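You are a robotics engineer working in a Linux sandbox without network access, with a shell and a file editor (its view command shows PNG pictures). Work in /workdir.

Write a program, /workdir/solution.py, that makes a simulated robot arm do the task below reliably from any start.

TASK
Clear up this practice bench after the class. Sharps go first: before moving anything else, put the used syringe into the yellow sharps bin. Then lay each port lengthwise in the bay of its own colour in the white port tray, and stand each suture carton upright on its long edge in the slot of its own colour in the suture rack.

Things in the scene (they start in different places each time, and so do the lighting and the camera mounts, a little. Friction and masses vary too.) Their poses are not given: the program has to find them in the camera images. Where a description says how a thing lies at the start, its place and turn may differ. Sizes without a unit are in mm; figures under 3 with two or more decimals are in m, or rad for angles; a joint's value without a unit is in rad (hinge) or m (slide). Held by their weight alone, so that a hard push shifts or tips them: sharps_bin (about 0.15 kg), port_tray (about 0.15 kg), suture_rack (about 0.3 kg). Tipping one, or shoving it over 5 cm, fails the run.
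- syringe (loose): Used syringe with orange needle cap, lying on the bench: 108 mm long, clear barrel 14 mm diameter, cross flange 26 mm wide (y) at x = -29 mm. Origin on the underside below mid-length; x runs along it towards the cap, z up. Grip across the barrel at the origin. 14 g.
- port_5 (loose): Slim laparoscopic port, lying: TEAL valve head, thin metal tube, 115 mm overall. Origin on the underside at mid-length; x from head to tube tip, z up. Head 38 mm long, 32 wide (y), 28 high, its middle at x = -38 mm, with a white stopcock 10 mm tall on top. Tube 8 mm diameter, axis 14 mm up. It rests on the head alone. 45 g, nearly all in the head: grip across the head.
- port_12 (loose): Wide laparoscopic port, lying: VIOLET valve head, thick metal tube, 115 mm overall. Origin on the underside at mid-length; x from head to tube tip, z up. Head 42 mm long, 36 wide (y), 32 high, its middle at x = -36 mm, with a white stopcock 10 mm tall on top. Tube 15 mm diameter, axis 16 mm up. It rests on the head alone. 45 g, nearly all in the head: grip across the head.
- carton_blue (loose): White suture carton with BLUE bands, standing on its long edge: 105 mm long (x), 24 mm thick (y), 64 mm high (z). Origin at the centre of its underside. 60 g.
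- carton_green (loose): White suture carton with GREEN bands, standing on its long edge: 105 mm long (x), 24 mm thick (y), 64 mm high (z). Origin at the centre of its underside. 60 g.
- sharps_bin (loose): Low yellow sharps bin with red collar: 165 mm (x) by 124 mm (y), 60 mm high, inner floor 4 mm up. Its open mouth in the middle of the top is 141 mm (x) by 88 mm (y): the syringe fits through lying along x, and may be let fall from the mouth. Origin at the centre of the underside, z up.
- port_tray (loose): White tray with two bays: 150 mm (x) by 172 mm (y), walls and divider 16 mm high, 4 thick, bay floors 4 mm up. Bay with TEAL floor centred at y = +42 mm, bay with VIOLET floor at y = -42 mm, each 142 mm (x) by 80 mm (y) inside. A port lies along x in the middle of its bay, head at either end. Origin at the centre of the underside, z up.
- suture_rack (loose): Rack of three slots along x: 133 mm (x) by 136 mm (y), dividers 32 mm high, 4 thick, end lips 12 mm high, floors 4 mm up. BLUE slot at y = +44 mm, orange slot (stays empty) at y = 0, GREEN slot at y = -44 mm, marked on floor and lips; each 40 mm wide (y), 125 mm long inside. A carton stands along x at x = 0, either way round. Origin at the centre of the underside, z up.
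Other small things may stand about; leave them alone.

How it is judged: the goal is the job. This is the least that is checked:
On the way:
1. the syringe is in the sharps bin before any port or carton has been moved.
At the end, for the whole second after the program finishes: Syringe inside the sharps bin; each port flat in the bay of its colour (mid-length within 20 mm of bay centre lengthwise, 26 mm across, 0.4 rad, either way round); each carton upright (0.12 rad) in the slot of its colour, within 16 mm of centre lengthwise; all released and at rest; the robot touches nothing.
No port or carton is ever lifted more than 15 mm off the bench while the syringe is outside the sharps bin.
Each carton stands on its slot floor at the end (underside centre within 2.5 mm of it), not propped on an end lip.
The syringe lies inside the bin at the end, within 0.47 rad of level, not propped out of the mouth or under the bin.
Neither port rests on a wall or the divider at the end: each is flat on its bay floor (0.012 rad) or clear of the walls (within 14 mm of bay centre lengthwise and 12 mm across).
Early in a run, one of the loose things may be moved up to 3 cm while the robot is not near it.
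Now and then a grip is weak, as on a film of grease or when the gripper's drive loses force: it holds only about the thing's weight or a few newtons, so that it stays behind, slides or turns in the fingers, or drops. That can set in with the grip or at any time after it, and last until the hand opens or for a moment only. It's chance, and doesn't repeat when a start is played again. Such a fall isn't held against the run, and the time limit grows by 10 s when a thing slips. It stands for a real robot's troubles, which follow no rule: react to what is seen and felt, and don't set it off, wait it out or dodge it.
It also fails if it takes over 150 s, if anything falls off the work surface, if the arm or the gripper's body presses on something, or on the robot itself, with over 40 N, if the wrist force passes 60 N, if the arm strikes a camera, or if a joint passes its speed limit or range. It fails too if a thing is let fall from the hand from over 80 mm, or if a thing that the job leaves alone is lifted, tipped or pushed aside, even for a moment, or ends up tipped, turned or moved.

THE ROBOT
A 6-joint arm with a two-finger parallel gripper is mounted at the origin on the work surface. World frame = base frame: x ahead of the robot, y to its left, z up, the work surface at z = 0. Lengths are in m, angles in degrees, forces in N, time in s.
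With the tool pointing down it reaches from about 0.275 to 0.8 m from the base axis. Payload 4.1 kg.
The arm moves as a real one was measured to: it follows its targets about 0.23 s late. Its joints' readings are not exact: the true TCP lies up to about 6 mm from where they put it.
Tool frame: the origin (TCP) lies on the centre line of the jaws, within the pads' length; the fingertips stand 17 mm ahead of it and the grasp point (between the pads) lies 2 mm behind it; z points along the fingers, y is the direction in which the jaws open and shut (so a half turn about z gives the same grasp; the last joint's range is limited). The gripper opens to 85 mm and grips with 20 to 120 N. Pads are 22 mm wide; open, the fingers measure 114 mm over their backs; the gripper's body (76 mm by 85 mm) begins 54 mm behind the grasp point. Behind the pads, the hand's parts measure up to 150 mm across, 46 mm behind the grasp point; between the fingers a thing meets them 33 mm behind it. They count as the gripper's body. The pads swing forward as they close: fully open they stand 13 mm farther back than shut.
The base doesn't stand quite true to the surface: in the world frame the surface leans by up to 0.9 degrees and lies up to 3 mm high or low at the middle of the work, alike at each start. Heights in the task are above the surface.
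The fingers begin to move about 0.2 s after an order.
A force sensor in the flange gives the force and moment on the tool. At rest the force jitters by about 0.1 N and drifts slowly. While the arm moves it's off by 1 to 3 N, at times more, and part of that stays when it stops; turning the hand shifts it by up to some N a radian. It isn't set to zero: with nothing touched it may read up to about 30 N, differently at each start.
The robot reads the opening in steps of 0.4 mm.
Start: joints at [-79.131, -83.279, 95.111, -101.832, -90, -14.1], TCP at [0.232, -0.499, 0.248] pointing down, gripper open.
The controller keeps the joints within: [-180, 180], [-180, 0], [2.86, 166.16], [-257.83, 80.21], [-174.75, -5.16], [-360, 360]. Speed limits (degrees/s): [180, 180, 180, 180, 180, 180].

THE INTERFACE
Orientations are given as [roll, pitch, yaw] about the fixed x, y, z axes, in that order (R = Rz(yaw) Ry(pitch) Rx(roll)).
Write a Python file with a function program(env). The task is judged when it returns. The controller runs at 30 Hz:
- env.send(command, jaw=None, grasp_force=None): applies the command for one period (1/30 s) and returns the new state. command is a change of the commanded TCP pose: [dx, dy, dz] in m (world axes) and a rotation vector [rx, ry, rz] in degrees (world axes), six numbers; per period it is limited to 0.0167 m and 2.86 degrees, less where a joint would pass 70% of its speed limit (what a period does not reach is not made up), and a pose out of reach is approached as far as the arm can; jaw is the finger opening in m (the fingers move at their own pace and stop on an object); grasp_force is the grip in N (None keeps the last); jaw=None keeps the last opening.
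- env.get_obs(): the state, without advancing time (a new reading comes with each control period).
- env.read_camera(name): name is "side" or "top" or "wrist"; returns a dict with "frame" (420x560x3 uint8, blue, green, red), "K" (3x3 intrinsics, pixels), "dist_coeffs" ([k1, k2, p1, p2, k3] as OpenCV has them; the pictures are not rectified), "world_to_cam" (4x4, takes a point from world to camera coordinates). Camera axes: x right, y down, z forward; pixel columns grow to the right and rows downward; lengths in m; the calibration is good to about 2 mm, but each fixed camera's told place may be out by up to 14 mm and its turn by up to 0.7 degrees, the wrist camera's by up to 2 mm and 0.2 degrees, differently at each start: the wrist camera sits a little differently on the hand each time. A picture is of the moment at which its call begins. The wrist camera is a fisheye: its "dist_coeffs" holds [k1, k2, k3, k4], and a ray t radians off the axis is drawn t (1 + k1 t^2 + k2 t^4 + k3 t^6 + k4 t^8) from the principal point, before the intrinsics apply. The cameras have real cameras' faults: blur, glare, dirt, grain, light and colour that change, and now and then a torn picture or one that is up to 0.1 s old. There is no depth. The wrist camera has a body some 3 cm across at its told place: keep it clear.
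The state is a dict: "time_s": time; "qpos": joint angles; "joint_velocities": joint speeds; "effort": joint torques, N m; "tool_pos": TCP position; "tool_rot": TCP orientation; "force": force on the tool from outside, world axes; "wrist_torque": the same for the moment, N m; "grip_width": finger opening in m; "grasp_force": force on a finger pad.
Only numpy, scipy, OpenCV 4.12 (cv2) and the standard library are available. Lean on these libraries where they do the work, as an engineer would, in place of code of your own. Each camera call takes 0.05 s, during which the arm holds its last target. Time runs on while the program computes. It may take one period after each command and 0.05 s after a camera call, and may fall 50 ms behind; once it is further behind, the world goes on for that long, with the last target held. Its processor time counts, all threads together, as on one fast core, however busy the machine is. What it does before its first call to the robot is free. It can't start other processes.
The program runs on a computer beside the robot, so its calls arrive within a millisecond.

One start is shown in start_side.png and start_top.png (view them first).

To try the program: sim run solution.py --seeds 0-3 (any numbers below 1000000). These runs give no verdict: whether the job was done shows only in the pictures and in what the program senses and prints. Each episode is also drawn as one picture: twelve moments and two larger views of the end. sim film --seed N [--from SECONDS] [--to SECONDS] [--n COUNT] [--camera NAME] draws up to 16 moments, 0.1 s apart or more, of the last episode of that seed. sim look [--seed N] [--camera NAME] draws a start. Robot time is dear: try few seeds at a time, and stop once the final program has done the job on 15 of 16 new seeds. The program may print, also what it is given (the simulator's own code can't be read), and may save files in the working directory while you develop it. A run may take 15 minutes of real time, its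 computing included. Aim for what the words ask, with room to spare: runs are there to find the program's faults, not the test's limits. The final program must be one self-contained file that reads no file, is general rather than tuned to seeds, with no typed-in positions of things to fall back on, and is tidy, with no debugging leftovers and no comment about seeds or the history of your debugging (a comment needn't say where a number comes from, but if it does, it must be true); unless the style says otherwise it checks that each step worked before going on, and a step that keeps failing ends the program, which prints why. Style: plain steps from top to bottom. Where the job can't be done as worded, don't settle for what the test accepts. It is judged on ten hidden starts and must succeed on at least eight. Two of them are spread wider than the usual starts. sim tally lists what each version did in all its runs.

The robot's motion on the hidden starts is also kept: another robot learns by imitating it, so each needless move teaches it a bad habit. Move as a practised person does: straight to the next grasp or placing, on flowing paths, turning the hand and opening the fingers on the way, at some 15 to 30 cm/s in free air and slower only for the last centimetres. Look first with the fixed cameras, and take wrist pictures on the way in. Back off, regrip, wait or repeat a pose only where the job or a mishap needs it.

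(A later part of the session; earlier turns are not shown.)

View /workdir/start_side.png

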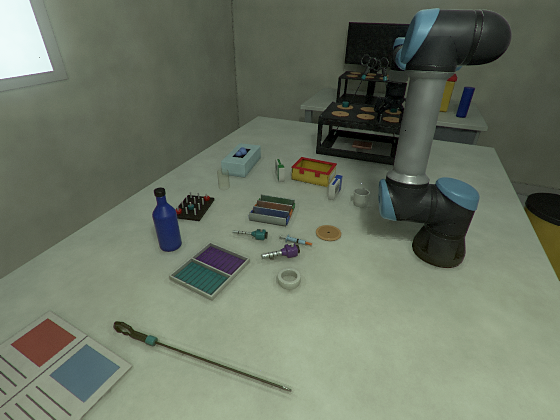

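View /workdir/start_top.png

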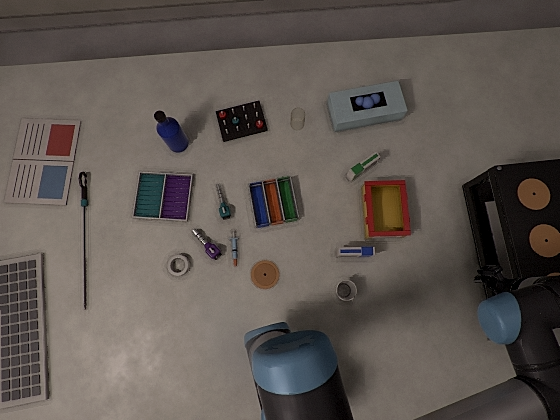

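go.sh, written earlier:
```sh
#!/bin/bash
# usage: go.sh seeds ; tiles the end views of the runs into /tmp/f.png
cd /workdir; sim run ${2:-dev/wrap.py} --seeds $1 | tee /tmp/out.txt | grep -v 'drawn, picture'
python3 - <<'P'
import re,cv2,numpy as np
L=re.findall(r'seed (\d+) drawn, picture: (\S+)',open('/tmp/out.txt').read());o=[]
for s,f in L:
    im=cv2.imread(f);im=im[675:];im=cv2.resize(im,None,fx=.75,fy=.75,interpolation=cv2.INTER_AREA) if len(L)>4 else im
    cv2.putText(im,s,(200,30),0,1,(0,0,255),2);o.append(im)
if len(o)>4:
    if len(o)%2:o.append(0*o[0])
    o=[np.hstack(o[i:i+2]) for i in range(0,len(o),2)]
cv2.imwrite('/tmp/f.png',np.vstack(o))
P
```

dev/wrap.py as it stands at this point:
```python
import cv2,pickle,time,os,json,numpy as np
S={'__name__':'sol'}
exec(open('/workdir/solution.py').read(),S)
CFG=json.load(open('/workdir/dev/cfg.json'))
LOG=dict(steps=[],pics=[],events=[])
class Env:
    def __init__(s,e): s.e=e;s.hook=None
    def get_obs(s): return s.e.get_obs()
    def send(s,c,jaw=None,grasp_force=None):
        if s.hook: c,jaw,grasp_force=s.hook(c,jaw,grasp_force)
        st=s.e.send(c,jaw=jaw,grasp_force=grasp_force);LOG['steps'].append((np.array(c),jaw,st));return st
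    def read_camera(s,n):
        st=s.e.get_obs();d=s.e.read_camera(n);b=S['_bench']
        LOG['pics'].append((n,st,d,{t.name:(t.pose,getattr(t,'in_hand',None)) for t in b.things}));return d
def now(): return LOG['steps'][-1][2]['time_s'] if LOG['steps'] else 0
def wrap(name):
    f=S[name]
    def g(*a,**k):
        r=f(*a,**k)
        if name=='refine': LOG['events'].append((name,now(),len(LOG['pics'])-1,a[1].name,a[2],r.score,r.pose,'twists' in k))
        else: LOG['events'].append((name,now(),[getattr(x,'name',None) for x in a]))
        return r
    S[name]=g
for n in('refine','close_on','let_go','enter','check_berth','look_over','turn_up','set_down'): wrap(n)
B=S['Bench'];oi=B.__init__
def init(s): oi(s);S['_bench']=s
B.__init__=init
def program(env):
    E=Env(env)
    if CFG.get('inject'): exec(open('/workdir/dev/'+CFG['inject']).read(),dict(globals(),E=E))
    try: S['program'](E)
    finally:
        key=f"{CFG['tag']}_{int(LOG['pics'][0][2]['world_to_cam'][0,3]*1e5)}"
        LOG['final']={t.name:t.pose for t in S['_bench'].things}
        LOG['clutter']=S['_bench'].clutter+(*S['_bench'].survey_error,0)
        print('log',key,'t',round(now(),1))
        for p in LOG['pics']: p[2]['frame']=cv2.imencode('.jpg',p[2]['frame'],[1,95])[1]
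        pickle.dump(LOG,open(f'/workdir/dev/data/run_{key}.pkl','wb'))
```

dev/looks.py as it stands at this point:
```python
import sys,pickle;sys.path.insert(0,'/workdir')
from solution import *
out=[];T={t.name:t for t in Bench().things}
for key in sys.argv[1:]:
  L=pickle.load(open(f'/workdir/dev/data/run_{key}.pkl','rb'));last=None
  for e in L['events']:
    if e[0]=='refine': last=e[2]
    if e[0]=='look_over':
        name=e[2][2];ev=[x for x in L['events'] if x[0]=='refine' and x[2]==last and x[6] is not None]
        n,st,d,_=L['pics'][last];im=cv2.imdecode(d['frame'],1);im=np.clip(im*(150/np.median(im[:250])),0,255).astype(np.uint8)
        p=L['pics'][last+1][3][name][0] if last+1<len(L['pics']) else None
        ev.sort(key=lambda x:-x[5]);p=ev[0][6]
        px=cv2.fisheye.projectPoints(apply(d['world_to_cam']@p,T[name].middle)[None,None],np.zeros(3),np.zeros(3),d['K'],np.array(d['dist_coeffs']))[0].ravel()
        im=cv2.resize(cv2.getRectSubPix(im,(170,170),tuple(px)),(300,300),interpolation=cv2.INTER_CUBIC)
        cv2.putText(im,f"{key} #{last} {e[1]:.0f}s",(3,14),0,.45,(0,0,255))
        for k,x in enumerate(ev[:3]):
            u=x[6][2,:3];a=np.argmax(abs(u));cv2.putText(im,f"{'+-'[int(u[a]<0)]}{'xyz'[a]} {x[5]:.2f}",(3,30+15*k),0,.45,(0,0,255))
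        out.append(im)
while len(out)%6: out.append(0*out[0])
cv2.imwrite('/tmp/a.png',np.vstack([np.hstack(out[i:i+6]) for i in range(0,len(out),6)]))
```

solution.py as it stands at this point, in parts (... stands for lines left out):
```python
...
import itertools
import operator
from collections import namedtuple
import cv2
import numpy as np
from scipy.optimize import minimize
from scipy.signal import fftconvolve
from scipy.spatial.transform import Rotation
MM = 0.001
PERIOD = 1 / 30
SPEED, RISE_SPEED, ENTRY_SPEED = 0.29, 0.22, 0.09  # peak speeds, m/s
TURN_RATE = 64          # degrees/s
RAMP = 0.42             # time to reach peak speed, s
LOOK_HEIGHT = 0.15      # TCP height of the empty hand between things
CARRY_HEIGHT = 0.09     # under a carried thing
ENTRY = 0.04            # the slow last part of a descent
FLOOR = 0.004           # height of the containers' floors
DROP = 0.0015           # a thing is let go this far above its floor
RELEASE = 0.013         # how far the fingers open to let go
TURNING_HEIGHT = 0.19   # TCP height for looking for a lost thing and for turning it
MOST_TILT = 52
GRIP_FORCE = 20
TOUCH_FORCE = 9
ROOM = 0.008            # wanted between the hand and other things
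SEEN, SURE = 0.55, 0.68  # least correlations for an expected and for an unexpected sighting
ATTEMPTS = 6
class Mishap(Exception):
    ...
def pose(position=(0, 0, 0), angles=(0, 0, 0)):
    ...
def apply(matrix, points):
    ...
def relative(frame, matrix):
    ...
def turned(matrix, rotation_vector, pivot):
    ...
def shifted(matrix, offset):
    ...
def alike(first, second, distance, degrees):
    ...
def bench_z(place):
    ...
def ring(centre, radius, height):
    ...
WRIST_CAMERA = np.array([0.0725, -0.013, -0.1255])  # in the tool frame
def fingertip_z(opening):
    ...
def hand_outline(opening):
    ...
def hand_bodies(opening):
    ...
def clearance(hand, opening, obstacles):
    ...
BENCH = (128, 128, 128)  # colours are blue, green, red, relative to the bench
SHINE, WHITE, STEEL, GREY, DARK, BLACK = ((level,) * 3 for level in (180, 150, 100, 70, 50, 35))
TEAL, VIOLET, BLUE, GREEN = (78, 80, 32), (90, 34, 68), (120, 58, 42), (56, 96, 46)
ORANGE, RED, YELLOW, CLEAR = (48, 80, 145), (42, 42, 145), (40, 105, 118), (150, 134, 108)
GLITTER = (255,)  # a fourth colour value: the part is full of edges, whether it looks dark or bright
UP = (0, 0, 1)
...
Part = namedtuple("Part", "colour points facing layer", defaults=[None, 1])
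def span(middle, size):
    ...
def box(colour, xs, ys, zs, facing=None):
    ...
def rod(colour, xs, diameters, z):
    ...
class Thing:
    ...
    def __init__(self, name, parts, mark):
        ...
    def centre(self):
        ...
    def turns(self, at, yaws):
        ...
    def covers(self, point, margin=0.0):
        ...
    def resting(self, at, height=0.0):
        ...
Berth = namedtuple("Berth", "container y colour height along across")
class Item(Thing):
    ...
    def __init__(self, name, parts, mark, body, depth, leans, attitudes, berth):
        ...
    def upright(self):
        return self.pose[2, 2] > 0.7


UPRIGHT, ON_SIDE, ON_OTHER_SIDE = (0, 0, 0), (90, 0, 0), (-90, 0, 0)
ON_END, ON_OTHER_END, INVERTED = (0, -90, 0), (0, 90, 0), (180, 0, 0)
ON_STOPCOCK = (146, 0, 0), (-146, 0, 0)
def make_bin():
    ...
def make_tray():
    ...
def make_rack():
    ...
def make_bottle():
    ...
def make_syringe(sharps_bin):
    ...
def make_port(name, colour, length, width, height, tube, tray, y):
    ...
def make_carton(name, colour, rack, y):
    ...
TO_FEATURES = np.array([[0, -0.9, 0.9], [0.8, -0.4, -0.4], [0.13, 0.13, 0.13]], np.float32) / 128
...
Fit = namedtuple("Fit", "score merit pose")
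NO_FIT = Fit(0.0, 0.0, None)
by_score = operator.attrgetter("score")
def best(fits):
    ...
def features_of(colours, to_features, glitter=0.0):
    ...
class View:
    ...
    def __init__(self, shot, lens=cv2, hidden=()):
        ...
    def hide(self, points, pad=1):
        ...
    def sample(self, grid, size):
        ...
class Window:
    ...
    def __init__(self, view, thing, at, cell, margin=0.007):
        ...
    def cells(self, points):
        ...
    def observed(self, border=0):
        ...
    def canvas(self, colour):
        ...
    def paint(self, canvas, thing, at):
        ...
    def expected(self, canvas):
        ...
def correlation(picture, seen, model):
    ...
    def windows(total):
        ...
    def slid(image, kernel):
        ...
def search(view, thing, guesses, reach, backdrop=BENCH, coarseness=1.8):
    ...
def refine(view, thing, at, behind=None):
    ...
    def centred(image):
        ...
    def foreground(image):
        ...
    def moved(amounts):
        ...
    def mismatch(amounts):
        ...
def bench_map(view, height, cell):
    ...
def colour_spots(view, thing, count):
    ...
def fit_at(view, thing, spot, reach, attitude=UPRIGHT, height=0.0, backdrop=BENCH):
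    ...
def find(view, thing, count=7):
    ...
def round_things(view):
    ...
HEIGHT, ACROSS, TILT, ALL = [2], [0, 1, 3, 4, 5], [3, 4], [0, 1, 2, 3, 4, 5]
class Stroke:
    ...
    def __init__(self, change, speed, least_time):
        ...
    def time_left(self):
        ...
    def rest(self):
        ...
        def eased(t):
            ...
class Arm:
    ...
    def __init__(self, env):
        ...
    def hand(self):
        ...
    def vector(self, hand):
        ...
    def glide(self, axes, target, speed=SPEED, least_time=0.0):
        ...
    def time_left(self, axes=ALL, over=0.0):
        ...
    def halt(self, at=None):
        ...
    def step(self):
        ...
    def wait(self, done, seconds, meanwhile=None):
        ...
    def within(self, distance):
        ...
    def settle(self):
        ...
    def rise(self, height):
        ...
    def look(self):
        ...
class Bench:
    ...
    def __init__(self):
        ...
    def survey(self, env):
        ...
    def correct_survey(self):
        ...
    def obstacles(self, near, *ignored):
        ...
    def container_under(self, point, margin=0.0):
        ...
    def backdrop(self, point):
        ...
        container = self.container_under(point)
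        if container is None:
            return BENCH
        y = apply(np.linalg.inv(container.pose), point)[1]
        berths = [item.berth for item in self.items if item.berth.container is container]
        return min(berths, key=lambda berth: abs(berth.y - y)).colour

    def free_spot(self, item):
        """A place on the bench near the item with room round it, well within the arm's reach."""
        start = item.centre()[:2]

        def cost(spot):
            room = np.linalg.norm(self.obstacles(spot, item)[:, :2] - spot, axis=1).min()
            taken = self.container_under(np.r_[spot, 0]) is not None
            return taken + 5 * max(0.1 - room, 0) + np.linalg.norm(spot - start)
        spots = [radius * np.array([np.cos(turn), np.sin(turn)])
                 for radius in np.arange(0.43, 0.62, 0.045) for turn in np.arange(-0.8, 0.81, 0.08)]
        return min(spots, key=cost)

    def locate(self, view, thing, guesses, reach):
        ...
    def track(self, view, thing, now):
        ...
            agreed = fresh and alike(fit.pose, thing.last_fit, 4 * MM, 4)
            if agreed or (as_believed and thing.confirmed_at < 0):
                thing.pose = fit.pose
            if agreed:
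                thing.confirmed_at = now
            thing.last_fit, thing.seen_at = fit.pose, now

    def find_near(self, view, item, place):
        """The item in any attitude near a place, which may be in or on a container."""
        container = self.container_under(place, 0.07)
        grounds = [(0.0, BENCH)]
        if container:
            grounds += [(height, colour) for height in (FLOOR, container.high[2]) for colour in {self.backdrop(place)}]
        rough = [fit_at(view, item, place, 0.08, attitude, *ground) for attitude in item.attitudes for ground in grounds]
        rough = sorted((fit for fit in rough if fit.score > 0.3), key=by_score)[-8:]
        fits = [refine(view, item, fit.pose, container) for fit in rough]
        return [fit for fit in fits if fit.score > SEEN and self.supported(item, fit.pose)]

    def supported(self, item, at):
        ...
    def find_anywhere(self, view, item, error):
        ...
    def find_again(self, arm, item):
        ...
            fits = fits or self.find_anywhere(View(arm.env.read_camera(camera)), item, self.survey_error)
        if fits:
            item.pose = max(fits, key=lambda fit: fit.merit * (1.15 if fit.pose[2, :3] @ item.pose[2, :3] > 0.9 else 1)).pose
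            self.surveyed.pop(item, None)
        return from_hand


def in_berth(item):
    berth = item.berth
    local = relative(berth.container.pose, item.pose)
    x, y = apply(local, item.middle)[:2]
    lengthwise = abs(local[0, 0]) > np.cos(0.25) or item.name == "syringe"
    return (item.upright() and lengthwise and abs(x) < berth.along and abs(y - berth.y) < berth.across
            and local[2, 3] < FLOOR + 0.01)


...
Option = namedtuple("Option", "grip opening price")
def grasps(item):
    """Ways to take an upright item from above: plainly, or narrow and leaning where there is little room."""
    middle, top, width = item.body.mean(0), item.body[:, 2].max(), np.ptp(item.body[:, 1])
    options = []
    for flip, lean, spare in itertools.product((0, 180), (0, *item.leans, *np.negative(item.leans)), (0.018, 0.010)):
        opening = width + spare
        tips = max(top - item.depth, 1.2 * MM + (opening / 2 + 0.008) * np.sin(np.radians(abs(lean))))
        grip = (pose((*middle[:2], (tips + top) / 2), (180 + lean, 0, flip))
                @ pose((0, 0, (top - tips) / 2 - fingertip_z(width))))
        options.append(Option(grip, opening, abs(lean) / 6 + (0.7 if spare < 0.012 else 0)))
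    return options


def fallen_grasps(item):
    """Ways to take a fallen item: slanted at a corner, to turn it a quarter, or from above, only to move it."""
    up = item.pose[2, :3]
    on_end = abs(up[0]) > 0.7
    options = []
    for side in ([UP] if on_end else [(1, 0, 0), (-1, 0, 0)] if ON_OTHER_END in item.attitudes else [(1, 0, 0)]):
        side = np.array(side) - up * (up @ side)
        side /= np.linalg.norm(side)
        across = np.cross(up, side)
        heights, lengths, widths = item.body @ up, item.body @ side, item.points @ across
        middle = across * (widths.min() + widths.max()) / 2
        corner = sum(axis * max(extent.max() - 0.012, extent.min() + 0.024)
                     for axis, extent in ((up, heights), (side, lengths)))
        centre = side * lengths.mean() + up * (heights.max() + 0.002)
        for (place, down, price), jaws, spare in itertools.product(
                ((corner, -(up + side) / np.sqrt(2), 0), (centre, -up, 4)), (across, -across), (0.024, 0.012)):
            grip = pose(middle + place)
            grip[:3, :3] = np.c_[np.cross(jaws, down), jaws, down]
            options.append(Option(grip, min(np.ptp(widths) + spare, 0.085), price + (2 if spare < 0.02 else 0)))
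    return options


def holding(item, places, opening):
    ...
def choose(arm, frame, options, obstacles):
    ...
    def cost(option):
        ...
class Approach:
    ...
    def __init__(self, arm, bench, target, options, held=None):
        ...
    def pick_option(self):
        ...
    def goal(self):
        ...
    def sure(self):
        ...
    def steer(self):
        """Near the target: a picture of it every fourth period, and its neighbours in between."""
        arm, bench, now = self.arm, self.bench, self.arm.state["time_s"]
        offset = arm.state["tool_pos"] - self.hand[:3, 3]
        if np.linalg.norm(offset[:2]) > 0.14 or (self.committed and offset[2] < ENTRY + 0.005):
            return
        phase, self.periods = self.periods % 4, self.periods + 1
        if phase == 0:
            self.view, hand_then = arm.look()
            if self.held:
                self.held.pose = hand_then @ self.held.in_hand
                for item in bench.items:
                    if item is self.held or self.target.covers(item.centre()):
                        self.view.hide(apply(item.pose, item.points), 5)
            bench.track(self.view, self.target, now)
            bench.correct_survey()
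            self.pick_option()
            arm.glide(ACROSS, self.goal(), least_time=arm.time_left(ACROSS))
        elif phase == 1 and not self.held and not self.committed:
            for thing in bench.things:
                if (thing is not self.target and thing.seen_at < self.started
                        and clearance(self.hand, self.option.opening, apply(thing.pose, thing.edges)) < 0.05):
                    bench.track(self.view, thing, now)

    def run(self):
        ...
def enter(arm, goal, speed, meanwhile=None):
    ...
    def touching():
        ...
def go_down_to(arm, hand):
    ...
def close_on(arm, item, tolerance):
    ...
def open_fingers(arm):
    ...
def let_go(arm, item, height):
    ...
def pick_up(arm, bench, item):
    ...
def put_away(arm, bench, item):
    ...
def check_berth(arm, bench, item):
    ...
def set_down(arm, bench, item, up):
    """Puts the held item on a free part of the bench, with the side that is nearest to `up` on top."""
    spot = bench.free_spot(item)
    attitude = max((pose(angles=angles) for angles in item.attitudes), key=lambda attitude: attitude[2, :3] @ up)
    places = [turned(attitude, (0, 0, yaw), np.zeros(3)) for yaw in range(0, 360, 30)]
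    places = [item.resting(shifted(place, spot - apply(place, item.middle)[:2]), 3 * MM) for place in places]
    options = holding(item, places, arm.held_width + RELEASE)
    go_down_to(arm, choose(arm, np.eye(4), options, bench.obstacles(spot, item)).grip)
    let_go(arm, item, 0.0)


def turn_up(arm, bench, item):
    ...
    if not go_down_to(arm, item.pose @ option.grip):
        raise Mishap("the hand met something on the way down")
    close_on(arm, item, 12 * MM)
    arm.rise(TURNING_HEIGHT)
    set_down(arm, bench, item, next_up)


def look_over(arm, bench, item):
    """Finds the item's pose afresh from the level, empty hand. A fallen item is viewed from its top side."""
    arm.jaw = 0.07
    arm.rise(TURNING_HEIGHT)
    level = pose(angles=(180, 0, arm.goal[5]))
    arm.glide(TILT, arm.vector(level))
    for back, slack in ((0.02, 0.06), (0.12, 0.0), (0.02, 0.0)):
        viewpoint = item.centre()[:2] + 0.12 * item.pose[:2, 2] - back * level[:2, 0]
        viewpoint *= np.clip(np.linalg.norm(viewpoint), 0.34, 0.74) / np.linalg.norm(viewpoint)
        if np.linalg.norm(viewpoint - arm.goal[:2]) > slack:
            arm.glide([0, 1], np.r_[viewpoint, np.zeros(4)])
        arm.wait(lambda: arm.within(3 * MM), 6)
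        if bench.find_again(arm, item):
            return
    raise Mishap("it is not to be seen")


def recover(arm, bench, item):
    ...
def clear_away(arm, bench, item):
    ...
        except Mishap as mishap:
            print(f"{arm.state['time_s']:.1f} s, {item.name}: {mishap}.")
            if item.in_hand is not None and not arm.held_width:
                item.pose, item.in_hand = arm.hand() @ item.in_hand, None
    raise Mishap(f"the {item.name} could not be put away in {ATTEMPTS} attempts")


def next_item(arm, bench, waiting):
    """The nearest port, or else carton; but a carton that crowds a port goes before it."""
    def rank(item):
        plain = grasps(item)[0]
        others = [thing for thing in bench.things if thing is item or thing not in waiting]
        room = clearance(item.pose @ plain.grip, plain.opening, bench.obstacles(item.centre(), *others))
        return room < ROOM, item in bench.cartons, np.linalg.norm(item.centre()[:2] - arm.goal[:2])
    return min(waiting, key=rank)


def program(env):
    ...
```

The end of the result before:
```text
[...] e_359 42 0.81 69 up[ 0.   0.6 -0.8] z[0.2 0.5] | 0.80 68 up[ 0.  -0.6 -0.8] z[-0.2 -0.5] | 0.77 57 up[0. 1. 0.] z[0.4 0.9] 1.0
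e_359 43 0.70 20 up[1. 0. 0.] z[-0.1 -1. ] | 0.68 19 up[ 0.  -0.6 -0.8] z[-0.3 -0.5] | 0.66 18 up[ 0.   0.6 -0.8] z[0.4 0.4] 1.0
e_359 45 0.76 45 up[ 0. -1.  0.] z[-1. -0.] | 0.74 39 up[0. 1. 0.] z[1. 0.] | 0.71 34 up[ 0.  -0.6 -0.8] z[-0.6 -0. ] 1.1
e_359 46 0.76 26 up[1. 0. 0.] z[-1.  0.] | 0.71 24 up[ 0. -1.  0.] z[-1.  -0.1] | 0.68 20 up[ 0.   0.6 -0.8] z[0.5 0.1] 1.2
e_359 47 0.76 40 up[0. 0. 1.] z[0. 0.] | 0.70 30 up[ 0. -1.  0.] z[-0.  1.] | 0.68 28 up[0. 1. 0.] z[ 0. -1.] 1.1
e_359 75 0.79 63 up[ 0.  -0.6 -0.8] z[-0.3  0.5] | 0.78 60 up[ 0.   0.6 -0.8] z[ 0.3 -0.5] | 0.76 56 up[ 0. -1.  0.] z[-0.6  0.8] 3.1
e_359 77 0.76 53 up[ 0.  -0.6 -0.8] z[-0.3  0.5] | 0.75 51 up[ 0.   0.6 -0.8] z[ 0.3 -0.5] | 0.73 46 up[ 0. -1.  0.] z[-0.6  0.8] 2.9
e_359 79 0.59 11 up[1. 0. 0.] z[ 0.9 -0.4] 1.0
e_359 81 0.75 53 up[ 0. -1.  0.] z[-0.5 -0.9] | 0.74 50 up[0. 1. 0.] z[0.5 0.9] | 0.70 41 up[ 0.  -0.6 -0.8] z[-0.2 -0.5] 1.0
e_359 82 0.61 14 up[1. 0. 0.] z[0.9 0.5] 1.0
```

```bash
cd /workdir; python3 - <<'E'
exec(open('dev/ed.py').read())
between("    def find_near","def in_berth",'''    def find_in_place(self, view, item):
        """Whether the item still stands where it was left. One that is on end may face any way."""
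        pivot = apply(item.pose, item.body.mean(0))
        yaws = range(0, 360, 15) if item.on_end() else (0,)
        fit = self.locate(view, item, [turned(item.pose, (0, 0, yaw), pivot) for yaw in yaws], 0.012)
        if fit.score < SEEN or np.linalg.norm(apply(fit.pose, item.body.mean(0)) - pivot) > 8 * MM:
            return False
        item.pose = fit.pose
        return True

    def hide_things(self, view, error, *shown):
        for thing in self.things:
            if thing not in shown:
                view.hide(apply(shifted(thing.pose, -error), thing.points))

    def fits_near(self, view, item, place):
        """Fits of the item in every attitude near a place, which may be in or on a container."""
        container = self.container_under(place, 0.07)
        self.hide_things(view, np.zeros(2), item, container)
        grounds = [(0.0, BENCH)]
        if container:
            grounds += [(FLOOR, self.backdrop(place)), (container.high[2], self.backdrop(place))]
        rough = [fit_at(view, item, place, 0.08, attitude, *ground) for attitude in item.attitudes for ground in grounds]
        rough = [fit for fit in rough if fit.score > 0.3 and self.supported(item, fit.pose)]
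        return [refine(view, item, fit.pose, container) for fit in sorted(rough, key=by_score)[-7:]]

    def supported(self, item, at):
        """Whether a pose off the bench has a container under it, and one on the bench has none."""
        centre = apply(at, item.body.mean(0))
        raised = apply(at, item.points)[:, 2].min() - bench_z(centre) > FLOOR / 2
        return bool(self.container_under(centre, 0.01)) if raised else not self.container_under(centre, -0.005)

    def fits_anywhere(self, view, item, error):
        """Fits of the item in every attitude on the open bench, from a camera that is out by `error`."""
        self.hide_things(view, error, item)
        rough = [fit_at(view, item, spot, 0.04, attitude)
                 for spot in colour_spots(view, item, 2) for attitude in item.attitudes]
        fits = [refine(view, item, fit.pose) for fit in sorted(rough, key=by_score)[-5:]]
        return [fit._replace(pose=shifted(fit.pose, error)) for fit in fits if fit.score > SEEN]

    def find_again(self, view, item, place):
        """Whether a wrist picture shows the lost item; it is sought first near the place."""
        fits = [fit for fit in self.fits_near(view, item, place) if fit.score > SEEN]
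        if all(fit.score < SURE for fit in fits):
            fits += self.fits_anywhere(view, item, np.zeros(2))
        if fits:
            item.pose = max(fits, key=lambda fit: fit.merit * fit.score ** 4).pose
        return bool(fits)

    def rough_place(self, env, item):
        """Where the fixed cameras see the lost item, if they do."""
        fits = [fit for camera in ("top", "side")
                for fit in self.fits_anywhere(View(env.read_camera(camera)), item, self.survey_error)]
        return apply(max(fits, key=by_score).pose, item.middle) if fits else None


''')
rep('''        return self.pose[2, 2] > 0.7
''','''        return self.pose[2, 2] > 0.7

    def on_end(self):
        return abs(self.pose[2, 0]) > 0.7
''')
rep("    on_end = abs(up[0]) > 0.7\n","")
rep("    for side in ([UP] if on_end else [(1, 0, 0), (-1, 0, 0)] if ON_OTHER_END in item.attitudes else [(1, 0, 0)]):","    ends = [(1, 0, 0), (-1, 0, 0)] if ON_OTHER_END in item.attitudes else [(1, 0, 0)]\n    for side in [UP] if item.on_end() else ends:")
rep('''    def free_spot(self, item):
        """A place on the bench near the item with room round it, well within the arm's reach."""
        start = item.centre()[:2]

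''','''    def free_spot(self, item, start):
        """A place for the item near `start`, with room round it and well within the arm's reach."""
''')
rep("bench.free_spot(item)","bench.free_spot(item, arm.goal[:2])")
between("                self.held.pose = hand_then","            bench.track(self.view, self.target",'''                self.view.hide(apply(hand_then @ self.held.in_hand, self.held.points), 6)
                for item in bench.items:
                    if item.stowed and item.berth.container is self.target:
                        self.view.hide(apply(item.pose, item.points), 4)
''')
between("def look_over","def next_item",'''def view_from_above(arm, place, back):
    """A wrist picture from the level, empty hand, `back` behind a place."""
    arm.rise(TURNING_HEIGHT)
    level = pose(angles=(180, 0, arm.goal[5]))
    viewpoint = place[:2] - back * level[:2, 0]
    viewpoint *= np.clip(np.linalg.norm(viewpoint), 0.34, 0.74) / np.linalg.norm(viewpoint)
    arm.glide(ACROSS, arm.vector(shifted(level, viewpoint)))
    arm.wait(lambda: arm.within(2 * MM), 6)
    return arm.look()[0]


def look_for(arm, bench, item, place):
    """Finds the item's pose afresh: near the place, then from farther back, then where the fixed cameras show it."""
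    for back in (0.02, 0.12):
        if bench.find_again(view_from_above(arm, place, back), item, place):
            return
    place = bench.rough_place(arm.env, item)
    if place is None or not bench.find_again(view_from_above(arm, place, 0.02), item, place):
        raise Mishap("it is not to be seen")


def stand_up(arm, bench, item):
    """Turns a fallen item upright. One that is on end is viewed from the side, to tell its top from its bottom."""
    for _ in range(4):
        if item.upright():
            return
        if item.on_end():
            view = view_from_above(arm, item.centre() + 0.12 * item.pose[:3, 2], 0.02)
            if not bench.find_in_place(view, item):
                look_for(arm, bench, item, item.centre())
                continue
        turn_up(arm, bench, item)
        if not item.on_end() and not bench.find_in_place(view_from_above(arm, item.centre(), 0.02), item):
            look_for(arm, bench, item, item.centre())
    if not item.upright():
        raise Mishap("it is still not upright")


def recover(arm, bench, item):
    """After a mishap: frees the hand, finds the item, and stands it up if it has fallen over."""
    bench.surveyed.pop(item, None)
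    if arm.held_width:
        set_down(arm, bench, item, (arm.hand() @ item.in_hand)[2, :3])
    elif arm.jaw == 0 and arm.state["grasp_force"] > GRIP_FORCE / 10:
        open_fingers(arm)
    slipped = item.in_hand is not None
    place = apply(arm.hand() @ item.in_hand, item.middle) if slipped else item.centre()
    item.in_hand = None
    arm.rise(max(arm.goal[2], LOOK_HEIGHT - 0.03))
    arm.jaw = np.ptp(item.body[:, 1]) + SPARE
    arm.wait(lambda: arm.within(0.015), 1)
    stayed_behind = slipped and item.upright() and bench.find_in_place(arm.look()[0], item)
    if not stayed_behind:
        look_for(arm, bench, item, place)
        stand_up(arm, bench, item)


def clear_away(arm, bench, item):
    """Puts one item in its place, trying again after a mishap."""
    for attempt in range(ATTEMPTS):
        try:
            if attempt:
                recover(arm, bench, item)
                if in_berth(item):
                    return
            pick_up(arm, bench, item)
            put_away(arm, bench, item)
            check_berth(arm, bench, item)
            return
        except Mishap as mishap:
            print(f"{arm.state['time_s']:.1f} s, {item.name}: {mishap}.")
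    raise Mishap(f"the {item.name} could not be put away in {ATTEMPTS} attempts")


''')
rep("RELEASE = 0.013 ","SPARE = 0.018           # how much wider than a thing the fingers come down on it\nRELEASE = 0.013 ")
rep("(0.018, 0.010))","(SPARE, 0.010))")
rep("(0.7 if spare < 0.012 else 0)","(0.7 if spare < SPARE else 0)")
save()
s=open('dev/wrap.py').read()
s=s.replace("'look_over','turn_up'","'look_for','turn_up'").replace("B=S['Bench']","""B=S['Bench'];fp=B.find_in_place
def fip(s,v,it):
    r=fp(s,v,it);LOG['events'].append(('look_for',now(),[None,None,it.name,f'inplace {r}']));return r
B.find_in_place=fip
B=S['Bench']""")
open('dev/wrap.py','w').write(s)
s=open('dev/looks.py').read().replace("'look_over'","'look_for'").replace("        ev.sort(","        if not ev: continue\n        ev.sort(").replace("{e[1]:.0f}s","{e[1]:.0f}s {e[2][3] or ''}")
open('dev/looks.py','w').write(s)
E
echo '{"tag":"f","inject":"inj2.py","drops":{"teal port":0.3,"blue carton":0.2}}' > dev/cfg.json; dev/go.sh 7-8; python3 dev/looks.py f_-6488 f_359
```

View /tmp/f.png

View /tmp/a.png

```text
seed 7: stopped at 150.01 s: out of time (150.01 s, 34.27 s of it while the program computed)
  peaks (forces smoothed over 0.04 s; joint_speed as a share of its limit): {'wrist_N': 48.26, 'joint_speed': 0.5}
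  printed:
    17.2 s, violet port: it is not seen in its place.
    21.0 s, violet port: it is not to be seen.
    31.2 s, violet port: the wrist camera does not find the violet port.
    41.7 s, violet port: the wrist camera does not find the violet port.
    72.5 s, violet port: it is still not upright.
    85.1 s, teal port: the hand met something on the way down.
    drop teal port 91.9
    92.5 s, teal port: it slipped out of the fingers.
    drop blue carton 118.5
    119.1 s, blue carton: it slipped out of the fingers.
    log f_-6488 t 149.9
seed 8: ran (65.91 s, 2.94 s of it while the program computed)
  peaks (forces smoothed over 0.04 s; joint_speed as a share of its limit): {'wrist_N': 5.02, 'joint_speed': 0.59}
  printed:
    drop teal port 12.9
    13.5 s, teal port: it slipped out of the fingers.
    drop blue carton 42.6
    43.1 s, blue carton: it slipped out of the fingers.
    The bench is clear.
    log f_359 t 64.4
2 run
```

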